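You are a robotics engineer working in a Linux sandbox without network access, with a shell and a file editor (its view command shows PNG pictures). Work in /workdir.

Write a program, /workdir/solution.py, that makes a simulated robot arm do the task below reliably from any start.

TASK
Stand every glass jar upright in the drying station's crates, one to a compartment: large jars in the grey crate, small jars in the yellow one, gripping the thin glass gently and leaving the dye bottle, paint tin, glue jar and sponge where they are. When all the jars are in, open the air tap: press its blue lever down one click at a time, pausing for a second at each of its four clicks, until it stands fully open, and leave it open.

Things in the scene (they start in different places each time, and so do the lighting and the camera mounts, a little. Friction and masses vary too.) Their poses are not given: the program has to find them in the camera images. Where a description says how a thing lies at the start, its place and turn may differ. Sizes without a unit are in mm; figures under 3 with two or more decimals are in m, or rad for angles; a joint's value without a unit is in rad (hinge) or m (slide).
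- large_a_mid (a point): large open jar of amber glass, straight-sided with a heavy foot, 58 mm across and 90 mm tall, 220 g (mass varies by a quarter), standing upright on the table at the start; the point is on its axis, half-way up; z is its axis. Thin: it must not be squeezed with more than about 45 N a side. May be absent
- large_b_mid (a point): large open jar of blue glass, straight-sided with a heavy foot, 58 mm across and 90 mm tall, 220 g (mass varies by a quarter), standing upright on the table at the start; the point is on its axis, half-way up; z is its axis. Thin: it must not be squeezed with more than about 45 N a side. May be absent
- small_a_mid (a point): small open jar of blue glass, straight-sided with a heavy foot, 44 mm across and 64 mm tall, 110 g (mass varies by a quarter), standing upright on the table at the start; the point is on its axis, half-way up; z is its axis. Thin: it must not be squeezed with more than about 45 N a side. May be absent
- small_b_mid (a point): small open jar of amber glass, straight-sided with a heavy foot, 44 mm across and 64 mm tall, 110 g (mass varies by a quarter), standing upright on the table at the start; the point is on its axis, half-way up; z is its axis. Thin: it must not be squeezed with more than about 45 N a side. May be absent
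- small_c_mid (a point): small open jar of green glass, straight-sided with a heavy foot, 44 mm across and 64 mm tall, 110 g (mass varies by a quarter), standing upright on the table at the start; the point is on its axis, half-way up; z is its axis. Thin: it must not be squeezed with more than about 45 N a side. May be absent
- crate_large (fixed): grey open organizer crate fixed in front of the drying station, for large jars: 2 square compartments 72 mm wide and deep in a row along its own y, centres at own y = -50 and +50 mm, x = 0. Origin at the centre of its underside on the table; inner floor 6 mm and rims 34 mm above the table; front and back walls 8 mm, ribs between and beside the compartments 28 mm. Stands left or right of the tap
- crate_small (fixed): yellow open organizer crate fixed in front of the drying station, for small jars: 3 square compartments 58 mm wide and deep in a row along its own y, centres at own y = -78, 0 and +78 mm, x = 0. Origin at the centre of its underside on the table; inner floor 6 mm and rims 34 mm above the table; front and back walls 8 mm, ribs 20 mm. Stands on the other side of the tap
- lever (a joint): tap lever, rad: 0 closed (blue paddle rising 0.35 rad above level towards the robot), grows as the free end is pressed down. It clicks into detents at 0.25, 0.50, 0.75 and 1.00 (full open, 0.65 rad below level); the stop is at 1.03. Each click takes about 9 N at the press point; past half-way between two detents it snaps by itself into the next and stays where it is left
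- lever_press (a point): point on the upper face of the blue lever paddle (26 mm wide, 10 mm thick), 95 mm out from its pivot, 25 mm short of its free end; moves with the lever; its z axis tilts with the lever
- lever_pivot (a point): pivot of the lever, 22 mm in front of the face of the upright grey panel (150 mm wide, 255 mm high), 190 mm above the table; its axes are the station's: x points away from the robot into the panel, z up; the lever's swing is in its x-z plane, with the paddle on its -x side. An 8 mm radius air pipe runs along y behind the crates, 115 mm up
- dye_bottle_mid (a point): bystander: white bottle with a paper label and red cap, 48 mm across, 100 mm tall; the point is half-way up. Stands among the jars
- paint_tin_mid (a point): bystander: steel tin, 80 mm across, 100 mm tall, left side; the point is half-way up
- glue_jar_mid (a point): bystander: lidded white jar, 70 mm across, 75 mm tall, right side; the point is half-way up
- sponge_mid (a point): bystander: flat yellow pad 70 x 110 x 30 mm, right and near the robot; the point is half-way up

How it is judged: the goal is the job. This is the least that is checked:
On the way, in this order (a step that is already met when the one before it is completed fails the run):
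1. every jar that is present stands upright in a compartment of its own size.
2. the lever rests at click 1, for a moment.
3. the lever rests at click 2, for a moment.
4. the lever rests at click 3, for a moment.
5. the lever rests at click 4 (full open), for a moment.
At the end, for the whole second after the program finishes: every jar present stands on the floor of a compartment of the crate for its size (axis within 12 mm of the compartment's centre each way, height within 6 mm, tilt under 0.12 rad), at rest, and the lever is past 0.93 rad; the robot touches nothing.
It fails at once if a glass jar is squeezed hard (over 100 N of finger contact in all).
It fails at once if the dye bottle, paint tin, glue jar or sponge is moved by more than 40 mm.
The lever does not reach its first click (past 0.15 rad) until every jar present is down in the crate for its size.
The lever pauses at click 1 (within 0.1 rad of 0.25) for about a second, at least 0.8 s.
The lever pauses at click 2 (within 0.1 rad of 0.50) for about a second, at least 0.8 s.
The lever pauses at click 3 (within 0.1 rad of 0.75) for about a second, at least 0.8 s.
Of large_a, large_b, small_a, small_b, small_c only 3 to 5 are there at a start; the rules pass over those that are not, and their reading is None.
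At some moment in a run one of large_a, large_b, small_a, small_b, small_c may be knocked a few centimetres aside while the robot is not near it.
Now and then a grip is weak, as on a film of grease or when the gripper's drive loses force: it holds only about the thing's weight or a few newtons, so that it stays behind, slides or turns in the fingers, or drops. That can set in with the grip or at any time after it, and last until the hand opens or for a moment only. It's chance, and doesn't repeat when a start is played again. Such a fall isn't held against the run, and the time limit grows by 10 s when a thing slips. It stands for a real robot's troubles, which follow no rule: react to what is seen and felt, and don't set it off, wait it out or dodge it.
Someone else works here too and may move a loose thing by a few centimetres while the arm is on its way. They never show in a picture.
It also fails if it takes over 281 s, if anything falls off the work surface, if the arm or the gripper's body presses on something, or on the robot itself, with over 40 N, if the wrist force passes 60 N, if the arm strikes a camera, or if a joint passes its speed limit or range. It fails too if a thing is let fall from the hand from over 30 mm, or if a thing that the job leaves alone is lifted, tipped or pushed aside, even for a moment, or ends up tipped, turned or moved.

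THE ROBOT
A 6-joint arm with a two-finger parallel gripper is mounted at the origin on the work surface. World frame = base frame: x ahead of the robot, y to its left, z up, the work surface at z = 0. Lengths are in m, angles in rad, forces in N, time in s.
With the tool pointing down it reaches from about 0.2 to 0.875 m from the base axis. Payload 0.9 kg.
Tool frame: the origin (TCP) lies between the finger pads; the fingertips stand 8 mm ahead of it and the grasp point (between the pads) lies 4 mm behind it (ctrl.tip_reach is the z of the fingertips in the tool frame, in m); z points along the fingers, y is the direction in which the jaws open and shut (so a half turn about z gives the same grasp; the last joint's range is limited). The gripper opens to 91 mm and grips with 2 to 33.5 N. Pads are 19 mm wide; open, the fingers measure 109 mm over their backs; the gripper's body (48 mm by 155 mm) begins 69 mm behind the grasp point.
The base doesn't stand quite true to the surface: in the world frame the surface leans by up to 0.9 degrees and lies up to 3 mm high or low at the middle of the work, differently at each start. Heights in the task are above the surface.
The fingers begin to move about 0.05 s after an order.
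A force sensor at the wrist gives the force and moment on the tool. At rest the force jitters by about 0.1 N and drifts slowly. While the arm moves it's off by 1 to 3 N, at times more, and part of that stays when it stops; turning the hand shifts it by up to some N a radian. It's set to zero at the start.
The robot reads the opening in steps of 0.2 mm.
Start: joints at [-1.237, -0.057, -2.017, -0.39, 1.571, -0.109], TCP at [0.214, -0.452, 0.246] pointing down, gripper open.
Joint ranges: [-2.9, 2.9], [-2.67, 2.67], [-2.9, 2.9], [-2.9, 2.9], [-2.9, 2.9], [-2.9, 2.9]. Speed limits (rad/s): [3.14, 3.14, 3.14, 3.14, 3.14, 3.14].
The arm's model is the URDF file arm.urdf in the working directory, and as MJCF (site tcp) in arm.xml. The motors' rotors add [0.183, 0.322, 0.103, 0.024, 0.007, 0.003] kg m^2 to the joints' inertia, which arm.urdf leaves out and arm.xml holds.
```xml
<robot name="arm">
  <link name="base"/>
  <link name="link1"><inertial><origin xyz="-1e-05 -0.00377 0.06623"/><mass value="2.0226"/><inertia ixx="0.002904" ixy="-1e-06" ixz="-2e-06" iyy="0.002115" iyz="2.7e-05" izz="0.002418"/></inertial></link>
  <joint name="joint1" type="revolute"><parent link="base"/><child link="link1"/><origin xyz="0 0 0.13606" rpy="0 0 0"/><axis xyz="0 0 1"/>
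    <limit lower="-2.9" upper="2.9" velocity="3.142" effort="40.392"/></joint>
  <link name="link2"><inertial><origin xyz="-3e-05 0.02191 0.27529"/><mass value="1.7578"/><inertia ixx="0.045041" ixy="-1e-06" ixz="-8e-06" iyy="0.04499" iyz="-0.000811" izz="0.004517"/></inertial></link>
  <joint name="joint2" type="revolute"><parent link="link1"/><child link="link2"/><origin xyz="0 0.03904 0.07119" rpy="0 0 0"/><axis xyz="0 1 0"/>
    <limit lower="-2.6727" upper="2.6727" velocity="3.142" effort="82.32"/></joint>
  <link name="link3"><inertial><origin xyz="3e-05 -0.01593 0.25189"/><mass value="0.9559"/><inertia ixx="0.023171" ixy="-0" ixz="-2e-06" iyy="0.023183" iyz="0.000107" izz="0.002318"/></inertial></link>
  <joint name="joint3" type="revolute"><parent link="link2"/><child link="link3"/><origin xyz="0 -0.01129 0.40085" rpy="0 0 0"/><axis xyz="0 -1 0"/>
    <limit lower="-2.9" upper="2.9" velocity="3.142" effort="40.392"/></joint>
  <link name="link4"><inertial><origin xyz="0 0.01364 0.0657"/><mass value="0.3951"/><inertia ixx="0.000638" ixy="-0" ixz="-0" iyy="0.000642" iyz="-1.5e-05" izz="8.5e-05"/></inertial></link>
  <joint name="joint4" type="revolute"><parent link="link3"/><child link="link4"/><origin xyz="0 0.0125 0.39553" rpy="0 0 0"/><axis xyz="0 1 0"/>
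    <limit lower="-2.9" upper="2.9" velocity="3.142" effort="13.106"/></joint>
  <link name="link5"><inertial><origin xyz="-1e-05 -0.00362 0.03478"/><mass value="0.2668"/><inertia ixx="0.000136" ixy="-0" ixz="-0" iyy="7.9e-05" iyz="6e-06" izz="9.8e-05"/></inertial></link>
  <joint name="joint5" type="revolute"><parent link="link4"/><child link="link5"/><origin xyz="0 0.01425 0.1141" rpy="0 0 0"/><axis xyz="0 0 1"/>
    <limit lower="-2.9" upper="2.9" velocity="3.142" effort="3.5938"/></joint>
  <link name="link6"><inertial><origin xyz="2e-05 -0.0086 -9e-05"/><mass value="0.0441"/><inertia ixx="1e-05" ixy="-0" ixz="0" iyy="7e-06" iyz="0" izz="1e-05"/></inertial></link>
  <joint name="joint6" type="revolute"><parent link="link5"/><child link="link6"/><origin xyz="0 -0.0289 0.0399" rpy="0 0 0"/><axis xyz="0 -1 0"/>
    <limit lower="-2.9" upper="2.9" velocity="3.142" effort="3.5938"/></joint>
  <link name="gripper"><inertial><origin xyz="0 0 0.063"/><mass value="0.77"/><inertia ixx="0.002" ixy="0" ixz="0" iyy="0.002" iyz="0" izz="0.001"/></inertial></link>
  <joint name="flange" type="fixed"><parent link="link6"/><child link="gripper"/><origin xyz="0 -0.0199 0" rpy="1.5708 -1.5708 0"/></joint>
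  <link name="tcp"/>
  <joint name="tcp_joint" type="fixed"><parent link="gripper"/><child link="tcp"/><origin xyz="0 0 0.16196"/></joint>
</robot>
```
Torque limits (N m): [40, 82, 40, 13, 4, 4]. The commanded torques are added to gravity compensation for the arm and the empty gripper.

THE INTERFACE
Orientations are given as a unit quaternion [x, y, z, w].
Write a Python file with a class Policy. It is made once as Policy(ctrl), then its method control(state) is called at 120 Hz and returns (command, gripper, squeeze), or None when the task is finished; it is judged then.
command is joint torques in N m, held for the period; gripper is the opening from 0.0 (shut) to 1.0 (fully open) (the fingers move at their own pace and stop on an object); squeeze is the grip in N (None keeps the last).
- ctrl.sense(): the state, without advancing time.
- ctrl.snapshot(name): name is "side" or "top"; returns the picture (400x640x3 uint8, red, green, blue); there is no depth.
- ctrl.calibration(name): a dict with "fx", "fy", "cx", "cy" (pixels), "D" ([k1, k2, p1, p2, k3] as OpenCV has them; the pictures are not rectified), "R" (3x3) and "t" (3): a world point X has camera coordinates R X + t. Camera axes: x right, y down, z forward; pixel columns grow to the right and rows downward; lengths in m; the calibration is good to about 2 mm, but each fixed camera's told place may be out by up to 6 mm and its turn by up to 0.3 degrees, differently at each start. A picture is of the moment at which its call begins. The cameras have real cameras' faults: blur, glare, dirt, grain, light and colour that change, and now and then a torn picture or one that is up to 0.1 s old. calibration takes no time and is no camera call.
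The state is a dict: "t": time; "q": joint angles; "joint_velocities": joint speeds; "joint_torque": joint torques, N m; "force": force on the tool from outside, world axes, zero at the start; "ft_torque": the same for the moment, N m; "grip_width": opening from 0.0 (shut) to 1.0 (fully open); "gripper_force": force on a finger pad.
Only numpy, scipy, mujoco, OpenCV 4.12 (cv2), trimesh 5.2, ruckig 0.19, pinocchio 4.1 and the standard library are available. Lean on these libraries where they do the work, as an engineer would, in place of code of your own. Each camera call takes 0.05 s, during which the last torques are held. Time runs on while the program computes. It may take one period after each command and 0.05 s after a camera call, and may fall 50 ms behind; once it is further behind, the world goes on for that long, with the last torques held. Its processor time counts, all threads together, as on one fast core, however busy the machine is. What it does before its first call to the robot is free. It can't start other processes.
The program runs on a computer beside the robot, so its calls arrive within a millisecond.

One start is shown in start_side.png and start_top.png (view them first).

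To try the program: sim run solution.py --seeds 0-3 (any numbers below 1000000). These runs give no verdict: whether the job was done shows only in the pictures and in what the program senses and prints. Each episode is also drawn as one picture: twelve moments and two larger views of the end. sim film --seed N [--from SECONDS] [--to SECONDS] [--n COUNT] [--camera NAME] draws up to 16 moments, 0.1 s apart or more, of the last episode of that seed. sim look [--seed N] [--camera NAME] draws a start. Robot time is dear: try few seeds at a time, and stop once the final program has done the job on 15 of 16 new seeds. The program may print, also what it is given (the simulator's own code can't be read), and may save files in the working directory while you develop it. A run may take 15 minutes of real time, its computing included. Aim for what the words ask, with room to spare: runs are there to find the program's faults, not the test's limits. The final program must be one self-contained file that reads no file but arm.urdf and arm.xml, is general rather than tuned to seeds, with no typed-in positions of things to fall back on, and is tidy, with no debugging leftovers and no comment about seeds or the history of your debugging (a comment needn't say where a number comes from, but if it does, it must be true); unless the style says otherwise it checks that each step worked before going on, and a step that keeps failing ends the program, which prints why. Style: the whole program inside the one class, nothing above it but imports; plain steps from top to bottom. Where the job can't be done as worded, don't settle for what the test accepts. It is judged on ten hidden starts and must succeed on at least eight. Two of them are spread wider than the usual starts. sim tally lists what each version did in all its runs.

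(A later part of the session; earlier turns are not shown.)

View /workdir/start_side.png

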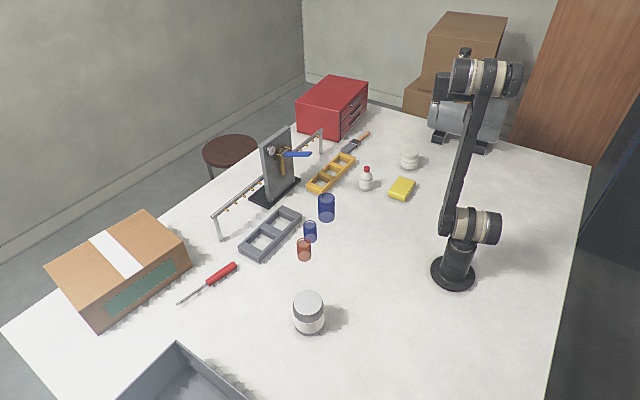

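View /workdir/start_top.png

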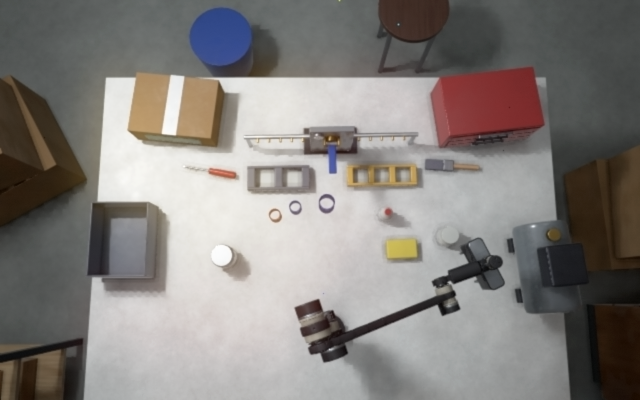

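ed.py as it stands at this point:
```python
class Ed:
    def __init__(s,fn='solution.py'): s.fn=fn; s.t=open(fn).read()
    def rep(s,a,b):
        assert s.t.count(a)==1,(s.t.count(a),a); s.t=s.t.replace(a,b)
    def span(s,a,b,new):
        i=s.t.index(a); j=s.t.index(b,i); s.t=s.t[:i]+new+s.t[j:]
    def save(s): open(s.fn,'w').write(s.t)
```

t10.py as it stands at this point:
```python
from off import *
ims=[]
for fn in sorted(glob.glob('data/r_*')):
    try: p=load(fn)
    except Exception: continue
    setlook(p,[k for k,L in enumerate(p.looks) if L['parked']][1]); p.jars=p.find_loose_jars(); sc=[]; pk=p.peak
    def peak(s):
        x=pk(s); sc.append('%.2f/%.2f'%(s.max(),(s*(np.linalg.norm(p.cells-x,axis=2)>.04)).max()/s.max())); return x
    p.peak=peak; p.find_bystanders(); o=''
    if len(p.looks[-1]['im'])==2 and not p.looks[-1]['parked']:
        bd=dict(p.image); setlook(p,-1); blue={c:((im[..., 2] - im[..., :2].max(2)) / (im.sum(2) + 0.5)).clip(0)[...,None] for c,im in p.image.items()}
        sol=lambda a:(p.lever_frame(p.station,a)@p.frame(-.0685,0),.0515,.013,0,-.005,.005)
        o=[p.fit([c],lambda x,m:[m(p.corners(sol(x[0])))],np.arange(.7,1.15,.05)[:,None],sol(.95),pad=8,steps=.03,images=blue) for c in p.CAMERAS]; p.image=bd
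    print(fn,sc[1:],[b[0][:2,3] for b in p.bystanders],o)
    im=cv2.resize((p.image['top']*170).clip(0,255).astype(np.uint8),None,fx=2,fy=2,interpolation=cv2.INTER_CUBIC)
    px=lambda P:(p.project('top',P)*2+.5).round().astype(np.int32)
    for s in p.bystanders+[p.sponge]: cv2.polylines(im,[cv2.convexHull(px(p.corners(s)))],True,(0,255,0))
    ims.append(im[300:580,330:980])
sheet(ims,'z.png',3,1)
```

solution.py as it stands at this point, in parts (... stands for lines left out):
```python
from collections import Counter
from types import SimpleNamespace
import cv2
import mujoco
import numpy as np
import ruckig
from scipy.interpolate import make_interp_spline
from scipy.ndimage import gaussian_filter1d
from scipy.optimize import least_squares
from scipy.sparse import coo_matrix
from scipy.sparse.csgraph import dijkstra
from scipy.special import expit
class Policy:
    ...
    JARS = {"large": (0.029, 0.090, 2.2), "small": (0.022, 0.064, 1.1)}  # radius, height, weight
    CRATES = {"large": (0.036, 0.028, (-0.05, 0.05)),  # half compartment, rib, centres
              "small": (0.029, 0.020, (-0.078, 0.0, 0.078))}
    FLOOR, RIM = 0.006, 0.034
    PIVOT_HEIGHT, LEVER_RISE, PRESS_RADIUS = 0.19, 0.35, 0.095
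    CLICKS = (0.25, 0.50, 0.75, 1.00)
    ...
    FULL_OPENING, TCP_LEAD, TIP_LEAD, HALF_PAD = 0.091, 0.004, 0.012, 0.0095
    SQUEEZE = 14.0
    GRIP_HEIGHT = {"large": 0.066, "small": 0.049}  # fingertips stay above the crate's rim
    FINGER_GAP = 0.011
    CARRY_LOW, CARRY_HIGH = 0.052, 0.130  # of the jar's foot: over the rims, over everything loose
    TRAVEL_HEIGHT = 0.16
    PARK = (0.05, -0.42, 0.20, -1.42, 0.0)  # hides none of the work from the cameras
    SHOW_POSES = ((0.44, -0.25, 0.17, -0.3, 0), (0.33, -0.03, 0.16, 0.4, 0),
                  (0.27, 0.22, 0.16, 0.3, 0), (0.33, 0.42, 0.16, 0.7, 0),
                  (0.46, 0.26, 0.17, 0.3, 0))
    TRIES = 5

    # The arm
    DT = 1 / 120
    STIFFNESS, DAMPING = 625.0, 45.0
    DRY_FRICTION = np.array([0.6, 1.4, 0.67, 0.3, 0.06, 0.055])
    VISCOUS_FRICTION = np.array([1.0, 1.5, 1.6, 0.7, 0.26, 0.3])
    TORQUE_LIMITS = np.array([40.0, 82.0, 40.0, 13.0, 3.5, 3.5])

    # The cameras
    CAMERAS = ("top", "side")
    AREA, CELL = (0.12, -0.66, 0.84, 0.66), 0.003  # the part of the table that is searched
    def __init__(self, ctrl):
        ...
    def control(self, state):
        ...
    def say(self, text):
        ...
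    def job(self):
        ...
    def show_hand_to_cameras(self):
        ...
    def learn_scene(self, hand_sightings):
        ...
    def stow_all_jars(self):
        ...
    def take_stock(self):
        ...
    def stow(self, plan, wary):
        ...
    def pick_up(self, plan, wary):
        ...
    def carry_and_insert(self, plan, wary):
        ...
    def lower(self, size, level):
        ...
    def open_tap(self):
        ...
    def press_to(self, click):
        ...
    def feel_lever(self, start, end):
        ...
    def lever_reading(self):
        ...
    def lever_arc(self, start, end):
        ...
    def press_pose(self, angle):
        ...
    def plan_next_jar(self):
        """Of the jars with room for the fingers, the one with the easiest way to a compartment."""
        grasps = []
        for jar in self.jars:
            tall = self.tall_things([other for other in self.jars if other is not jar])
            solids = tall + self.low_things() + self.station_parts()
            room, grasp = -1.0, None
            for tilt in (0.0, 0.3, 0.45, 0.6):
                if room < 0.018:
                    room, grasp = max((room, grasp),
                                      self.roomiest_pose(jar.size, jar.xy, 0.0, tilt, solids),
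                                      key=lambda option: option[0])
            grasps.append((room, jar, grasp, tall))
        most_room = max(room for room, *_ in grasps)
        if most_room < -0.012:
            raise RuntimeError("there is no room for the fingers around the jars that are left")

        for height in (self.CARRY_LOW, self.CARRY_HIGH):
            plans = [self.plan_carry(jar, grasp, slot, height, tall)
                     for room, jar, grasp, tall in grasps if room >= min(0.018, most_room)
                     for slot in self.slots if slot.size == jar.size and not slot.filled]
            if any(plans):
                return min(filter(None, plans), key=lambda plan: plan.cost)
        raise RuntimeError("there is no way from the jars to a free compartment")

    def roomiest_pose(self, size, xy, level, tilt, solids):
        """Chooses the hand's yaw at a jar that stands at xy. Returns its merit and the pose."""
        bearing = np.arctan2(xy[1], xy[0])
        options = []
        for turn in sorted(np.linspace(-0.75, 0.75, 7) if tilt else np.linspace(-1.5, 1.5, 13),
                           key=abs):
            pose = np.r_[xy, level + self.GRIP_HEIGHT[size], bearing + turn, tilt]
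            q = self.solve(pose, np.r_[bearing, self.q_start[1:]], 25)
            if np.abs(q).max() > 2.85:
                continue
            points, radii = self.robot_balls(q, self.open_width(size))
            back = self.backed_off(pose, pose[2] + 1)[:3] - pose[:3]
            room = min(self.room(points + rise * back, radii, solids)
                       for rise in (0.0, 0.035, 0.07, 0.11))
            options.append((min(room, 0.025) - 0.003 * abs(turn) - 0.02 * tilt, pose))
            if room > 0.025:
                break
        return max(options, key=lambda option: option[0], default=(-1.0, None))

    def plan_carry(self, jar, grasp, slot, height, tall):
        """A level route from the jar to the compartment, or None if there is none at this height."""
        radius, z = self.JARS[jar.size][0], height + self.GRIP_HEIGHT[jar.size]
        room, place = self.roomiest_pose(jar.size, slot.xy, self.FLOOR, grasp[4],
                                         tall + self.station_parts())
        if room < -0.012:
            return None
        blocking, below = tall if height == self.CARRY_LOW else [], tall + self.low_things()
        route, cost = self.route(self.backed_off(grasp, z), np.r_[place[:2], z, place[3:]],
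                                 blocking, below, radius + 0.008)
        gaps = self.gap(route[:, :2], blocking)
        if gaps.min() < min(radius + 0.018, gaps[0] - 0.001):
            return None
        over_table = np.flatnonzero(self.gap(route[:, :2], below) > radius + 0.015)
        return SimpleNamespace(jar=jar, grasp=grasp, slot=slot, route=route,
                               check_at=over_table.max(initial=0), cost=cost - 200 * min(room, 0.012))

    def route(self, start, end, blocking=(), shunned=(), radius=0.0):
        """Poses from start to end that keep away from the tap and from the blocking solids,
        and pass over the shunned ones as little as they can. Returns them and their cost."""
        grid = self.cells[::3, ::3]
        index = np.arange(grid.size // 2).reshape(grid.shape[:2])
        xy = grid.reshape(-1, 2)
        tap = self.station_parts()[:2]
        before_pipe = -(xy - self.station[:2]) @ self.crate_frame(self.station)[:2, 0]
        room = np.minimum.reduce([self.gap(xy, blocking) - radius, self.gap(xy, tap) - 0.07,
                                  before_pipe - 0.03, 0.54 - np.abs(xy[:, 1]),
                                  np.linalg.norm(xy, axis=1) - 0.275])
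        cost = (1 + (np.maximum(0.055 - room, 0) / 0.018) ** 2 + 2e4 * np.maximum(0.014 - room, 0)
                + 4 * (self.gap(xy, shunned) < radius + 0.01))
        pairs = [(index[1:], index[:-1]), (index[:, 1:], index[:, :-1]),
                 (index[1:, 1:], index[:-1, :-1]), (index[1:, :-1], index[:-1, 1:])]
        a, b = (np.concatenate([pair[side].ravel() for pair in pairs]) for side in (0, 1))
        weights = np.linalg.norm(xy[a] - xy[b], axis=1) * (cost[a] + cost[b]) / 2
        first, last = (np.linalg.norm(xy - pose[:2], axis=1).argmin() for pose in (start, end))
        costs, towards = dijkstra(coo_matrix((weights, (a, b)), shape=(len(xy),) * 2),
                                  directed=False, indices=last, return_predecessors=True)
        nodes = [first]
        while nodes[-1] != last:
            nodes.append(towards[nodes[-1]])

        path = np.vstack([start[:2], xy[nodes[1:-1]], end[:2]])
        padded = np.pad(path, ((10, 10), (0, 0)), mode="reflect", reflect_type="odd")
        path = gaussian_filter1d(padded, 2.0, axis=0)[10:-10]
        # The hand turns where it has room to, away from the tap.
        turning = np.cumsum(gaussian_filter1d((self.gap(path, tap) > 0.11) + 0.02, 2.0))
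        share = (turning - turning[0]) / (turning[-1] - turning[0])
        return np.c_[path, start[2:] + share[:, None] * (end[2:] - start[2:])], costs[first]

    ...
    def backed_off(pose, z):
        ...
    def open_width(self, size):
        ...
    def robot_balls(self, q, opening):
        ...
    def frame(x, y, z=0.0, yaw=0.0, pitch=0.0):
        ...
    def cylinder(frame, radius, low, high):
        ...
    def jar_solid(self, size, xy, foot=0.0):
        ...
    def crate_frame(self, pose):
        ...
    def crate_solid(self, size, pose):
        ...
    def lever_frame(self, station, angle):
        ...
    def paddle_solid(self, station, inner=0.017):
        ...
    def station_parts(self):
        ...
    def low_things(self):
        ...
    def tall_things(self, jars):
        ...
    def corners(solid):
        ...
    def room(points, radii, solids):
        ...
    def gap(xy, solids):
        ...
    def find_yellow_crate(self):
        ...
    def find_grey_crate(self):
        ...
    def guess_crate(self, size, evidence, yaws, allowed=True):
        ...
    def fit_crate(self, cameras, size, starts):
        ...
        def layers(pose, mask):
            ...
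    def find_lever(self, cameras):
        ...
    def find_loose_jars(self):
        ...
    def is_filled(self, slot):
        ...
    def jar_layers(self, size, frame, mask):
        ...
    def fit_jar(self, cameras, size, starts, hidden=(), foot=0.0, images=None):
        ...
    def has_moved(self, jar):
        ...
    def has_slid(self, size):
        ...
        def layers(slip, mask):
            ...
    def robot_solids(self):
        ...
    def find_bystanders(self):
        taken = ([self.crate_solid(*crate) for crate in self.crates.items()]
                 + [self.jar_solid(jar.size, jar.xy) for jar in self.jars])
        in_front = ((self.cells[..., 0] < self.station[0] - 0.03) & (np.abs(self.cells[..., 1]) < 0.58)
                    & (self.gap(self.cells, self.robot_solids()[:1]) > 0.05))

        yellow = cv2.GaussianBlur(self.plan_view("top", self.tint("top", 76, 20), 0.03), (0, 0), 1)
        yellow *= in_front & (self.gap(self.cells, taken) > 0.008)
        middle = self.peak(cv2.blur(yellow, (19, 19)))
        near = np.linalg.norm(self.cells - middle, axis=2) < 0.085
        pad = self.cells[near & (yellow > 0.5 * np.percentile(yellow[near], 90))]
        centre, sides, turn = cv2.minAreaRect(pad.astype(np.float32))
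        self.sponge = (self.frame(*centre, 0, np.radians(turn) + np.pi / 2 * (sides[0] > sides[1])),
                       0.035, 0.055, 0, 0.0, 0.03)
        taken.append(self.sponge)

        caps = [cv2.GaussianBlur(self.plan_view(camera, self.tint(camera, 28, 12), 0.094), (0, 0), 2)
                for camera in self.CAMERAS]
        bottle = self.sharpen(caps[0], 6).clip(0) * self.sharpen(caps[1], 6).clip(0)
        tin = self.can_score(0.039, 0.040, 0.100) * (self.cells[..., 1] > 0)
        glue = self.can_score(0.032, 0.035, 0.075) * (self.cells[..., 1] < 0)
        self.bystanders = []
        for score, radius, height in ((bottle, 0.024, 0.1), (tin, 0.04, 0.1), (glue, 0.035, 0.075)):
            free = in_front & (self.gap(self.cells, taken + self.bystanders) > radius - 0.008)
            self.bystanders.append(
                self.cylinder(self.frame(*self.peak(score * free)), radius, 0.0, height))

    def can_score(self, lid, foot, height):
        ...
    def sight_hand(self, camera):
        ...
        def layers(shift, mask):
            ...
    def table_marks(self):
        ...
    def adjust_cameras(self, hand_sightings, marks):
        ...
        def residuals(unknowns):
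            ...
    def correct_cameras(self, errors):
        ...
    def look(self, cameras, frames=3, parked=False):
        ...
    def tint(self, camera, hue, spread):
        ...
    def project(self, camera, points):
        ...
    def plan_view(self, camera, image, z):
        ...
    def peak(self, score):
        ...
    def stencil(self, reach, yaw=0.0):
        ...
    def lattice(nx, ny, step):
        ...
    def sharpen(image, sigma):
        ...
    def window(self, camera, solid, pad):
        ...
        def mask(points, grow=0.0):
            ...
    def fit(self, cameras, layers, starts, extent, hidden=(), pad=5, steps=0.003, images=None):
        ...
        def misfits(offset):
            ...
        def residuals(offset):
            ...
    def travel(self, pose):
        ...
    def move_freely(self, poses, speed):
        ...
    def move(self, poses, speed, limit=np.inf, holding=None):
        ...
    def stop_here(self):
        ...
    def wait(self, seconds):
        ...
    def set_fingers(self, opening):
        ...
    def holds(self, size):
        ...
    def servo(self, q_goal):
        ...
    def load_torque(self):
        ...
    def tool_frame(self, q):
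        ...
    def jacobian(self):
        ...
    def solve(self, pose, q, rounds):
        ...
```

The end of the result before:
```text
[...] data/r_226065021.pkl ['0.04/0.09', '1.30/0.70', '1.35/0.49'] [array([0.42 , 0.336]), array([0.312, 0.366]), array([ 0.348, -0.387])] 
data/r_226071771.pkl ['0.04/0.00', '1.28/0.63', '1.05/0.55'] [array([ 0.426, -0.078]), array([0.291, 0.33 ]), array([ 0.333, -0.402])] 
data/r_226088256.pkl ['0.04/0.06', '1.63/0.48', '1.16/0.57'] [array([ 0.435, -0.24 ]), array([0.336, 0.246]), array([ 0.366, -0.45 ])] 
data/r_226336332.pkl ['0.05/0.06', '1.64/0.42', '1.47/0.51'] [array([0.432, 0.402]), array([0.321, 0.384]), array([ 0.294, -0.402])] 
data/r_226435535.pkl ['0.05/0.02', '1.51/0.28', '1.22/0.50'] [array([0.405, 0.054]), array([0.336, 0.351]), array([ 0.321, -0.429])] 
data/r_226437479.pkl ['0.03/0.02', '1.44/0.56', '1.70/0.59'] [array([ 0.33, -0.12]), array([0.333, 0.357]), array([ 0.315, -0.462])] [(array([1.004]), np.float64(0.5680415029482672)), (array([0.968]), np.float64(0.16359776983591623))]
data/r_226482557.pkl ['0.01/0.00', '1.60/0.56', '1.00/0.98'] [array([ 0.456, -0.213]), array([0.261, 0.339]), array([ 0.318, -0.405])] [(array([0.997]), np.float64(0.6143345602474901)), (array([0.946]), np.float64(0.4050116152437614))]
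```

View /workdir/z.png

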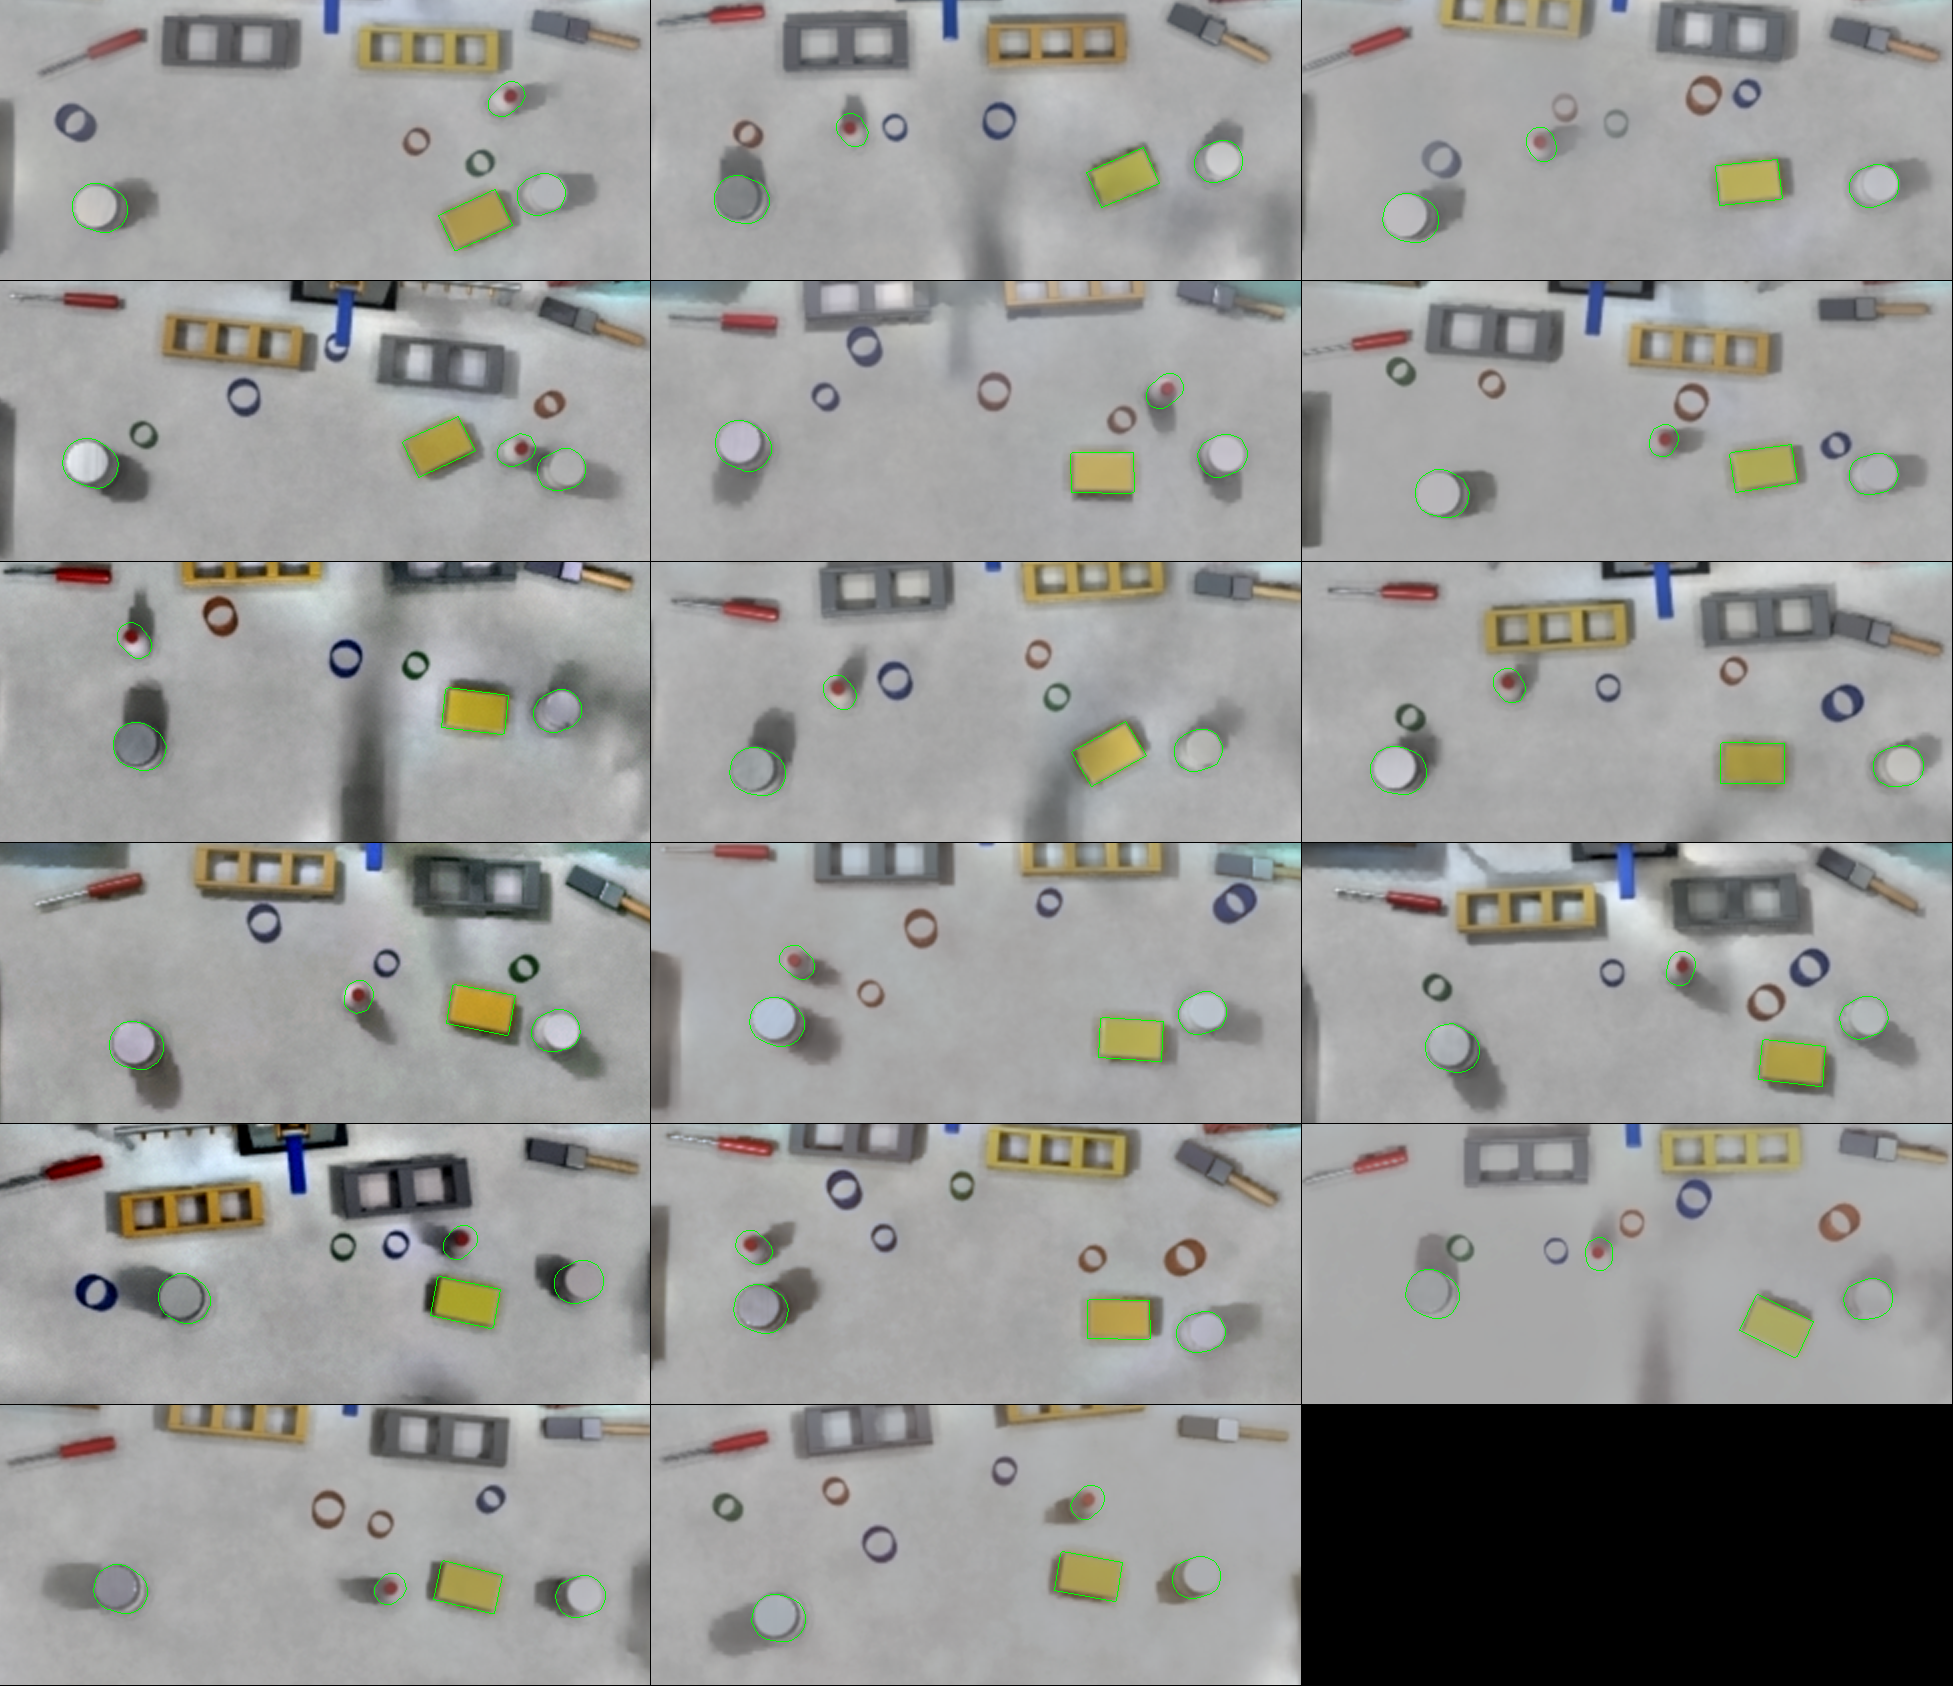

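```bash
cd /workdir; python - <<'E'
from ed import Ed
e=Ed()
e.span("        for height in (self.CARRY_LOW, self.CARRY_HIGH):","    def roomiest_pose",'''        tight = []
        for height in (self.CARRY_LOW, self.CARRY_HIGH):
            plans = [plan for room, jar, grasp, tall in grasps if room >= min(0.018, most_room)
                     for slot in self.slots if slot.size == jar.size and not slot.filled
                     for plan in self.plan_carries(jar, grasp, slot, height, tall)]
            for plan in sorted(plans, key=lambda plan: plan.cost):
                tight.append((self.carry_room(plan), plan))
                if tight[-1][0] > 0.005:
                    return plan
        room, plan = max(tight, key=lambda option: option[0], default=(-1.0, None))
        if room < -0.005:
            raise RuntimeError("there is no way from the jars to a free compartment")
        return plan

''')
e.span("    def plan_carry(","    def route(",'''    def plan_carries(self, jar, grasp, slot, height, tall):
        """Level routes to the compartment, after a lift straight up or back along the fingers."""
        radius, z = self.JARS[jar.size][0], height + self.GRIP_HEIGHT[jar.size]
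        room, place = self.roomiest_pose(jar.size, slot.xy, self.FLOOR, grasp[4],
                                         tall + self.station_parts())
        if room < -0.012:
            return
        blocking, below = tall if height == self.CARRY_LOW else [], tall + self.low_things()
        for lifted in np.unique([np.r_[grasp[:2], z, grasp[3:]], self.backed_off(grasp, z)], axis=0):
            lift_gaps = self.gap(np.linspace(grasp[:2], lifted[:2], 6), below)
            if lift_gaps.min() < min(radius + 0.005, lift_gaps[0] - 0.001):
                continue
            route, cost = self.route(lifted, np.r_[place[:2], z, place[3:]],
                                     blocking, below, radius + 0.008)
            gaps = self.gap(route[:, :2], blocking)
            if gaps.min() < min(radius + 0.018, gaps[0] - 0.001):
                continue
            over_table = np.flatnonzero(self.gap(route[:, :2], below) > radius + 0.015)
            yield SimpleNamespace(jar=jar, grasp=grasp, place=place, slot=slot, route=route,
                                  tall=tall, check_at=over_table.max(initial=0),
                                  cost=cost - 200 * min(room, 0.012))

    def carry_room(self, plan):
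        """The least room the robot has from lifting the jar to setting it down."""
        solids, width = plan.tall + self.station_parts(), 2 * self.JARS[plan.jar.size][0]
        q, least = np.r_[np.arctan2(plan.grasp[1], plan.grasp[0]), self.q_start[1:]], 1.0
        for pose in np.r_[np.linspace(plan.grasp, plan.route[0], 4), plan.route[1::2],
                          np.linspace(plan.route[-1], plan.place, 4)]:
            q = self.solve(pose, q, 25)
            if np.abs(q).max() > self.JOINT_LIMIT:
                return -1.0
            least = min(least, self.room(*self.robot_balls(q, width), solids))
        return least

''')
e.rep("np.abs(q).max() > 2.85","np.abs(q).max() > self.JOINT_LIMIT")
e.rep("    STIFFNESS, DAMPING =","    JOINT_LIMIT = 2.84\n    STIFFNESS, DAMPING =")
e.rep("""        taken = ([self.crate_solid(*crate) for crate in self.crates.items()]
""","""        taken = ([self.crate_solid(*crate) for crate in self.crates.items()] + self.station_parts()
""")
e.save()
E
export OMP_NUM_THREADS=1 OPENBLAS_NUM_THREADS=1; for i in 1 2 3 4; do python t9.py $i > o9_$i.txt 2>&1 & done; wait; cat o9_*.txt
sed -i "s|.max()/s.max()))|.max()/s.max())+str(pk(s*(np.linalg.norm(p.cells-x,axis=2)>.04))))|; s/sc\[1:\],\[b\[0\]\[:2,3\] for b in p.bystanders\],o/sc[3],p.station/" t10.py; python t10.py
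```

```text
1 2 ['large t0.00 z0.20 room 24 down q 2.40 v 1.2 lift 52 37']
1 11 ['small t0.45 z0.10 room 6 carry q 2.56 v 1.3 lift 89 30']
1 16 ['small t0.30 z0.18 room 13 up q 2.56 v 1.1 lift 40 49']
1 19 ['large t0.00 z0.20 room 23 up q 2.50 v 1.2 lift 45 19']
1 22 ['small t0.00 z0.10 room -1 go q 2.60 v 1.5 lift 46 6']
1 31 ['small t0.60 z0.10 room 13 up q 2.81 v 1.6 lift 108 26']
1 38 ['small t0.00 z0.18 room 22 low q 2.48 v 1.1 lift 133 21', 'large t0.60 z0.12 room 21 up q 2.84 v 1.7 lift 62 27']
2 0 ['small t0.60 z0.10 room 6 low q 2.61 v 1.3 lift 50 23']
2 7 ['small t0.30 z0.18 room -3 lift q 2.64 v 1.4 lift 44 17']
2 15 ["FAIL there is no way from the jars to a free compartment[('large', array([-0.096,  0.013]))]"]
2 29 ['small t0.60 z0.18 room 3 low q 2.79 v 1.6 lift 76 40']
2 30 ['small t0.00 z0.18 room 2 down q 2.40 v 1.3 lift 39 25']
2 31 ['large t0.00 z0.20 room 26 up q 2.51 v 1.3 lift 39 263']
2 33 ['small t0.30 z0.10 room 8 lift q 2.80 v 1.4 lift 21 26']
2 35 ['small t0.60 z0.18 room 7 carry q 2.79 v 1.5 lift 72 47']
3 9 ['small t0.30 z0.10 room 12 lift q 2.84 v 1.5 lift 53 45']
3 12 ["FAIL there is no way from the jars to a free compartment[('small', array([-0.087, -0.022]))]"]
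3 14 ["FAIL there is no way from the jars to a free compartment[('small', array([-0.08 , -0.026]))]"]
3 19 ['small t0.00 z0.10 room 6 carry q 2.53 v 1.2 lift 82 61']
3 24 ['large t0.60 z0.12 room 21 carry q 2.83 v 1.6 lift 76 41']
3 28 ['large t0.00 z0.20 room 23 lift q 2.51 v 1.3 lift 12 18']
3 34 ['small t0.00 z0.10 room -2 lift q 2.56 v 1.4 lift 5 21']
4 2 ["FAIL there is no way from the jars to a free compartment[('small', array([-0.088,  0.032]))]"]
4 10 ['small t0.00 z0.10 room 7 low q 2.43 v 1.1 lift 70 29']
4 12 ['small t0.00 z0.10 room 0 go q 2.40 v 1.2 lift 49 7']
4 13 ['large t0.45 z0.12 room -5 lift q 2.81 v 1.3 lift 5 44', "FAIL there is no way from the jars to a free compartment[('small', array([-0.054, -0.048]))]"]
4 16 ['small t0.45 z0.10 room 13 up q 2.80 v 1.4 lift 73 36']
4 21 ['large t0.30 z0.20 room 7 lift q 2.54 v 1.2 lift 12 43']
4 29 ['small t0.30 z0.18 room 7 low q 2.65 v 1.5 lift 77 29']
4 34 ["FAIL there is no way from the jars to a free compartment[('large', array([-0.081,  0.024]))]"]
data/r_225489316.pkl 0.92/0.64[ 0.267 -0.564] [ 0.665 -0.012 -0.048]
data/r_225500027.pkl 1.22/0.64[ 0.486 -0.117] [0.658 0.066 0.042]
data/r_225529807.pkl 1.47/0.45[ 0.594 -0.408] [ 0.705 -0.    -0.099]
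data/r_225538428.pkl 0.94/0.87[ 0.567 -0.075] [ 0.618 -0.034 -0.086]
data/r_225780394.pkl 1.73/0.44[ 0.501 -0.12 ] [0.721 0.02  0.066]
data/r_225793497.pkl 0.97/0.56[ 0.276 -0.579] [ 0.648  0.071 -0.089]
data/r_225925333.pkl 1.28/0.62[ 0.51  -0.114] [ 0.727 -0.042  0.022]
data/r_225929192.pkl 1.22/0.51[ 0.189 -0.108] [ 0.707 -0.001  0.057]
data/r_225933171.pkl 1.37/0.53[ 0.453 -0.504] [ 0.629 -0.047  0.068]
data/r_226046895.pkl 1.32/0.48[ 0.573 -0.48 ] [ 0.665 -0.079 -0.082]
data/r_226065021.pkl 1.35/0.49[ 0.621 -0.441] [0.714 0.012 0.03 ]
data/r_226071771.pkl 1.05/0.53[ 0.483 -0.429] [0.635 0.017 0.012]
data/r_226088256.pkl 1.16/0.57[ 0.159 -0.552] [0.608 0.054 0.094]
data/r_226336332.pkl 1.47/0.51[ 0.48  -0.498] [ 0.722  0.045 -0.056]
data/r_226435535.pkl 1.22/0.50[ 0.519 -0.504] [ 0.677 -0.002  0.016]
data/r_226437479.pkl 1.70/0.59[ 0.348 -0.573] [ 0.72  -0.056 -0.099]
data/r_226482557.pkl 1.00/0.98[ 0.303 -0.366] [ 0.721 -0.005  0.088]
```

```bash
cd /workdir; python - <<'E'
from ed import Ed
e=Ed()
e.rep("""                       for rise in (0.0, 0.035, 0.07, 0.11))
""","""                       for rise in (0.0, 0.035, 0.07, 0.11))
            if tilt and not level:
                lifted = pose[:3] + np.outer([0.03, self.CARRY_LOW], back)
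                room = min(room, self.room(lifted, self.JARS[size][0], solids) + 0.005)
""")
e.rep("self.cells[..., 1] > 0)","self.cells[..., 1] > 0.1)"); e.rep("self.cells[..., 1] < 0)","self.cells[..., 1] < -0.1)")
e.save()
E
export OMP_NUM_THREADS=1 OPENBLAS_NUM_THREADS=1; for i in 1 2 3 4; do python t9.py $i > o9_$i.txt 2>&1 & done; wait; grep -h "FAIL\|room -\|Error" o9_*.txt; awk 'length>101' solution.py; sed -n 85,330p solution.py
```

```text
1 22 ['small t0.00 z0.10 room -1 go q 2.60 v 1.5 lift 46 6']
2 7 ['small t0.30 z0.18 room -3 lift q 2.64 v 1.4 lift 44 17']
2 15 ["FAIL there is no way from the jars to a free compartment[('large', array([-0.096,  0.013]))]"]
3 12 ["FAIL there is no way from the jars to a free compartment[('small', array([-0.087, -0.022]))]"]
3 14 ["FAIL there is no way from the jars to a free compartment[('small', array([-0.08 , -0.026]))]"]
3 34 ['small t0.00 z0.10 room -2 lift q 2.56 v 1.4 lift 5 21']
4 2 ["FAIL there is no way from the jars to a free compartment[('small', array([-0.088,  0.032]))]"]
4 13 ['large t0.45 z0.12 room -5 lift q 2.81 v 1.3 lift 5 44', "FAIL there is no way from the jars to a free compartment[('small', array([-0.054, -0.048]))]"]
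4 34 ["FAIL there is no way from the jars to a free compartment[('large', array([-0.081,  0.024]))]"]
        raise RuntimeError(f"a {next(iter(missing))} jar can't be found upright; it may have toppled")
            yield from self.move(self.lever_arc(self.lever_reading(), click - 0.025), 0.011, limit=35)
            outline = cv2.convexHull(self.project("top", self.corners(solid)).round().astype(np.int32))
        """Whether the side camera shows that the jar has left its place since the last stock-take."""
        in_front = ((self.cells[..., 0] < self.station[0] - 0.03) & (np.abs(self.cells[..., 1]) < 0.58)
            slopes = np.array([residuals(offset + 0.02 * d) - now for d in np.eye(len(offset))]) / 0.02

    def control(self, state):
        self.state = state
        self.force += 0.2 * (state["force"] - self.force)
        try:
            torque = next(self.steps)
        except StopIteration:
            return None
        except RuntimeError as reason:
            self.say(f"stopped: {reason}")
            return None
        return torque, self.opening / self.FULL_OPENING, self.SQUEEZE

    def say(self, text):
        print(f"{self.state['t']:6.1f} s  {text}")

    # ---------------------------------------------------------------- the job

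    def job(self):
        yield from self.move_freely([self.PARK], 0.4)
        yield from self.look(self.CAMERAS, frames=6, parked=True)
        hand_sightings = yield from self.show_hand_to_cameras()
        yield from self.learn_scene(hand_sightings)
        yield from self.stow_all_jars()
        yield from self.open_tap()
        self.say("done")

    def show_hand_to_cameras(self):
        """The hand's place is known from the joints, so pictures of it calibrate the cameras."""
        sightings = []
        for pose in self.SHOW_POSES:
            yield from self.move_freely([pose], 0.45)
            yield from self.look(self.CAMERAS)
            sightings += [self.sight_hand(camera) for camera in self.CAMERAS]
        return sightings

    def learn_scene(self, hand_sightings):
        yield from self.move_freely([self.SHOW_POSES[1]], 0.45)
        yield from self.move_freely([self.SHOW_POSES[0], self.PARK], 0.45)
        for _ in range(self.TRIES):
            yield from self.look(self.CAMERAS, frames=6, parked=True)
            self.adjust_cameras(hand_sightings, [])
            self.crates = {"small": self.find_yellow_crate()}
            self.station = self.find_lever(["top"])
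            self.adjust_cameras(hand_sightings, self.table_marks())
            self.station = self.find_lever(self.CAMERAS)
            self.crates["small"], yellow_match = self.fit_crate(
                self.CAMERAS, "small", self.crates["small"])
            self.crates["large"], grey_match = self.find_grey_crate()
            self.jars = self.find_loose_jars()
            if min(yellow_match, grey_match) > 0.3 and self.jars:
                break
        else:
            raise RuntimeError("the crates and jars can't be made out")
        self.find_bystanders()
        self.jars = self.find_loose_jars()  # clearer, now that what stands beside them is known
        self.find_bystanders()
        self.slots = [SimpleNamespace(size=size, xy=(self.crate_frame(pose) @ [0, y, 0, 1])[:2],
                                      filled=False)
                      for size, pose in self.crates.items() for y in self.CRATES[size][2]]
        self.empty_crates = dict(self.backdrop)
        self.expected = Counter(jar.size for jar in self.jars)
        self.say("jars found: " + ", ".join(jar.size for jar in self.jars))

    def stow_all_jars(self):
        setbacks = 0
        while self.jars:
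            plan = self.plan_next_jar()
            trouble = yield from self.stow(plan, wary=setbacks < 2)
            yield from self.travel(self.PARK)
            yield from self.take_stock()
            if not trouble and not plan.slot.filled:
                trouble = "it isn't seen in its compartment"
            self.say(f"{plan.jar.size} jar: {trouble or 'stowed'}")
            setbacks = setbacks + 1 if trouble else 0
            if setbacks >= self.TRIES:
                raise RuntimeError(f"a jar can't be stowed: {trouble}")

    def take_stock(self):
        """Looks until every jar is accounted for, on the table or in a compartment."""
        for _ in range(3):
            yield from self.look(self.CAMERAS, frames=4, parked=True)
            for slot in self.slots:
                slot.filled = self.is_filled(slot)
            self.jars = self.find_loose_jars()
            seen = Counter(thing.size for thing in self.jars + [s for s in self.slots if s.filled])
            missing = self.expected - seen
            if not missing:
                return
        raise RuntimeError(f"a {next(iter(missing))} jar can't be found upright; it may have toppled")

    def stow(self, plan, wary):
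        """Takes one jar to its compartment. Returns what went wrong, if anything.

        If wary, a doubt raised by the side camera alone is enough to break off.
        """
        trouble = yield from self.pick_up(plan, wary)
        if not trouble:
            trouble = yield from self.carry_and_insert(plan, wary)
        self.load = 0.0
        yield from self.set_fingers(self.open_width(plan.jar.size))
        yield from self.move_freely([self.backed_off(self.pose, self.TRAVEL_HEIGHT)], 0.2)
        return trouble

    def pick_up(self, plan, wary):
        size = plan.jar.size
        self.opening = self.open_width(size)
        yield from self.travel(self.backed_off(plan.grasp, self.TRAVEL_HEIGHT))
        hover = self.backed_off(plan.grasp, self.JARS[size][1] + 0.035)
        if (yield from self.move([hover], 0.15, limit=10)):
            return "the hand met something above the jar"
        yield from self.look(["side"])
        if wary and any(self.has_moved(jar) for jar in self.jars):
            return "something has been moved"
        if (yield from self.move([plan.grasp], 0.05, limit=5)):
            return "the fingers met something on the way down"
        yield from self.set_fingers(0.0)
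        if not self.holds(size):
            return "the grip missed"
        self.load = self.JARS[size][2]
        yield from self.move([plan.route[0]], 0.08, holding=size)
        return None if self.holds(size) else "it slipped out while being lifted"

    def carry_and_insert(self, plan, wary):
        size = plan.jar.size
        approach, entry = plan.route[:plan.check_at + 1], plan.route[plan.check_at:]
        stopped = yield from self.move(approach, 0.15, limit=12, holding=size)
        if not self.holds(size):
            return "it slipped out on the way"
        yield from self.look(["side"])
        if stopped or (wary and self.has_slid(size)):
            yield from self.lower(size, 0.0)
            return "it was put down for a new grip"

        stopped = yield from self.move(entry, 0.1, limit=6, holding=size)
        above = plan.route[-1]
        for shift in ((0, 0), (0.006, 0), (-0.006, 0), (0, 0.006), (0, -0.006)):
            if stopped or not self.holds(size):
                break
            yield from self.move([above + np.r_[shift, 0, 0, 0]], 0.05, holding=size)
            foot = yield from self.lower(size, self.FLOOR)
            if foot < self.RIM - 0.008:
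                return None
            yield from self.move([np.r_[self.pose[:2], above[2:]]], 0.06, holding=size)
        if not self.holds(size):
            return "it slipped out over the crate"
        passed = np.linalg.norm(entry[:, :2] - self.pose[:2], axis=1).argmin()
        yield from self.move(entry[passed::-1], 0.1, holding=size)
        yield from self.lower(size, 0.0)
        return "it didn't go in and was put down again"

    def lower(self, size, level):
        """Lowers the held jar until it is felt to stand. Returns the height of its foot."""
        grip = self.GRIP_HEIGHT[size]
        for height, speed in ((self.CARRY_LOW, 0.08), (level - 0.008, 0.03)):
            goal = np.r_[self.pose[:2], min(height + grip, self.pose[2]), self.pose[3:]]
            yield from self.wait(0.15)
            if (yield from self.move([goal], speed, limit=self.load + 3, holding=size)):
                break
        return self.pose[2] - grip

    def open_tap(self):
        self.opening = 0.0
        yield from self.travel(self.press_pose(0.0) + [-0.10, 0, -0.06, 0, 0])
        yield from self.move_freely([self.pose + [0, 0, 0.09, 0, 0]], 0.15)
        yield from self.move_freely([self.press_pose(-0.15)], 0.12)
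        bias = yield from self.feel_lever(-0.15, 0.12)
        if bias is None:
            raise RuntimeError("the lever isn't where it was seen")

        for number, click in enumerate(self.CLICKS, 1):
            angle = yield from self.press_to(click + bias)
            self.say(f"lever at click {number} ({angle - bias:.2f} rad)")
        yield from self.move_freely([self.pose + [-0.04, 0, 0.05, 0, 0]], 0.1)
        yield from self.wait(0.5)

    def press_to(self, click):
        """Presses the lever into the click, lets it rest for a second, and feels that it stayed."""
        for _ in range(self.TRIES):
            unloaded = self.integral.copy()
            yield from self.move(self.lever_arc(self.lever_reading(), click - 0.025), 0.011, limit=35)
            self.stop_here()
            self.integral = unloaded
            yield from self.move([self.press_pose(self.lever_reading() - 0.03)], 0.02)
            yield from self.wait(0.15)
            angle = yield from self.feel_lever(self.lever_reading(), click + 0.1)
            if angle is None:
                raise RuntimeError("the lever can't be felt where it should have clicked")
            if angle > click - 0.09:
                return angle
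        raise RuntimeError("the lever doesn't go into its next click")

    def feel_lever(self, start, end):
        """Touches the paddle lightly. Returns its angle, or None if it isn't met."""
        yield from self.wait(0.2)
        touched = yield from self.move(self.lever_arc(start, end), 0.015, limit=1.8)
        return self.lever_reading() if touched else None

    def lever_reading(self):
        """The lever angle at which the paddle would touch the fingertips where they are now."""
        angles = np.linspace(-0.4, 1.2, 17)
        return np.interp(-self.pose[2], [-self.press_pose(a)[2] for a in angles], angles)

    def lever_arc(self, start, end):
        return [self.press_pose(angle) for angle in np.linspace(start, end, 6)[1:]]

    def press_pose(self, angle):
        point = self.lever_frame(self.station, angle) @ [-self.PRESS_RADIUS, 0, 0.005, 1]
        edge = self.HALF_PAD * np.hypot(np.tan(self.LEVER_RISE - angle), 0.05)
        return np.r_[point[:2], point[2] + self.TIP_LEAD + edge, self.station[2], 0]

    # ---------------------------------------------------------------- planning

    def plan_next_jar(self):
        """Of the jars with room for the fingers, the one with the easiest way to a compartment."""
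        grasps = []
        for jar in self.jars:
            tall = self.tall_things([other for other in self.jars if other is not jar])
            solids = tall + self.low_things() + self.station_parts()
            room, grasp = -1.0, None
            for tilt in (0.0, 0.3, 0.45, 0.6):
                if room < 0.018:
                    room, grasp = max((room, grasp),
                                      self.roomiest_pose(jar.size, jar.xy, 0.0, tilt, solids),
                                      key=lambda option: option[0])
            grasps.append((room, jar, grasp, tall))
        most_room = max(room for room, *_ in grasps)
        if most_room < -0.012:
            raise RuntimeError("there is no room for the fingers around the jars that are left")

        tight = []
        for height in (self.CARRY_LOW, self.CARRY_HIGH):
            plans = [plan for room, jar, grasp, tall in grasps if room >= min(0.018, most_room)
                     for slot in self.slots if slot.size == jar.size and not slot.filled
                     for plan in self.plan_carries(jar, grasp, slot, height, tall)]
            for plan in sorted(plans, key=lambda plan: plan.cost):
                tight.append((self.carry_room(plan), plan))
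                if tight[-1][0] > 0.005:
                    return plan
        room, plan = max(tight, key=lambda option: option[0], default=(-1.0, None))
        if room < -0.005:
            raise RuntimeError("there is no way from the jars to a free compartment")
        return plan

    def roomiest_pose(self, size, xy, level, tilt, solids):
        """Chooses the hand's yaw at a jar that stands at xy. Returns its merit and the pose."""
```

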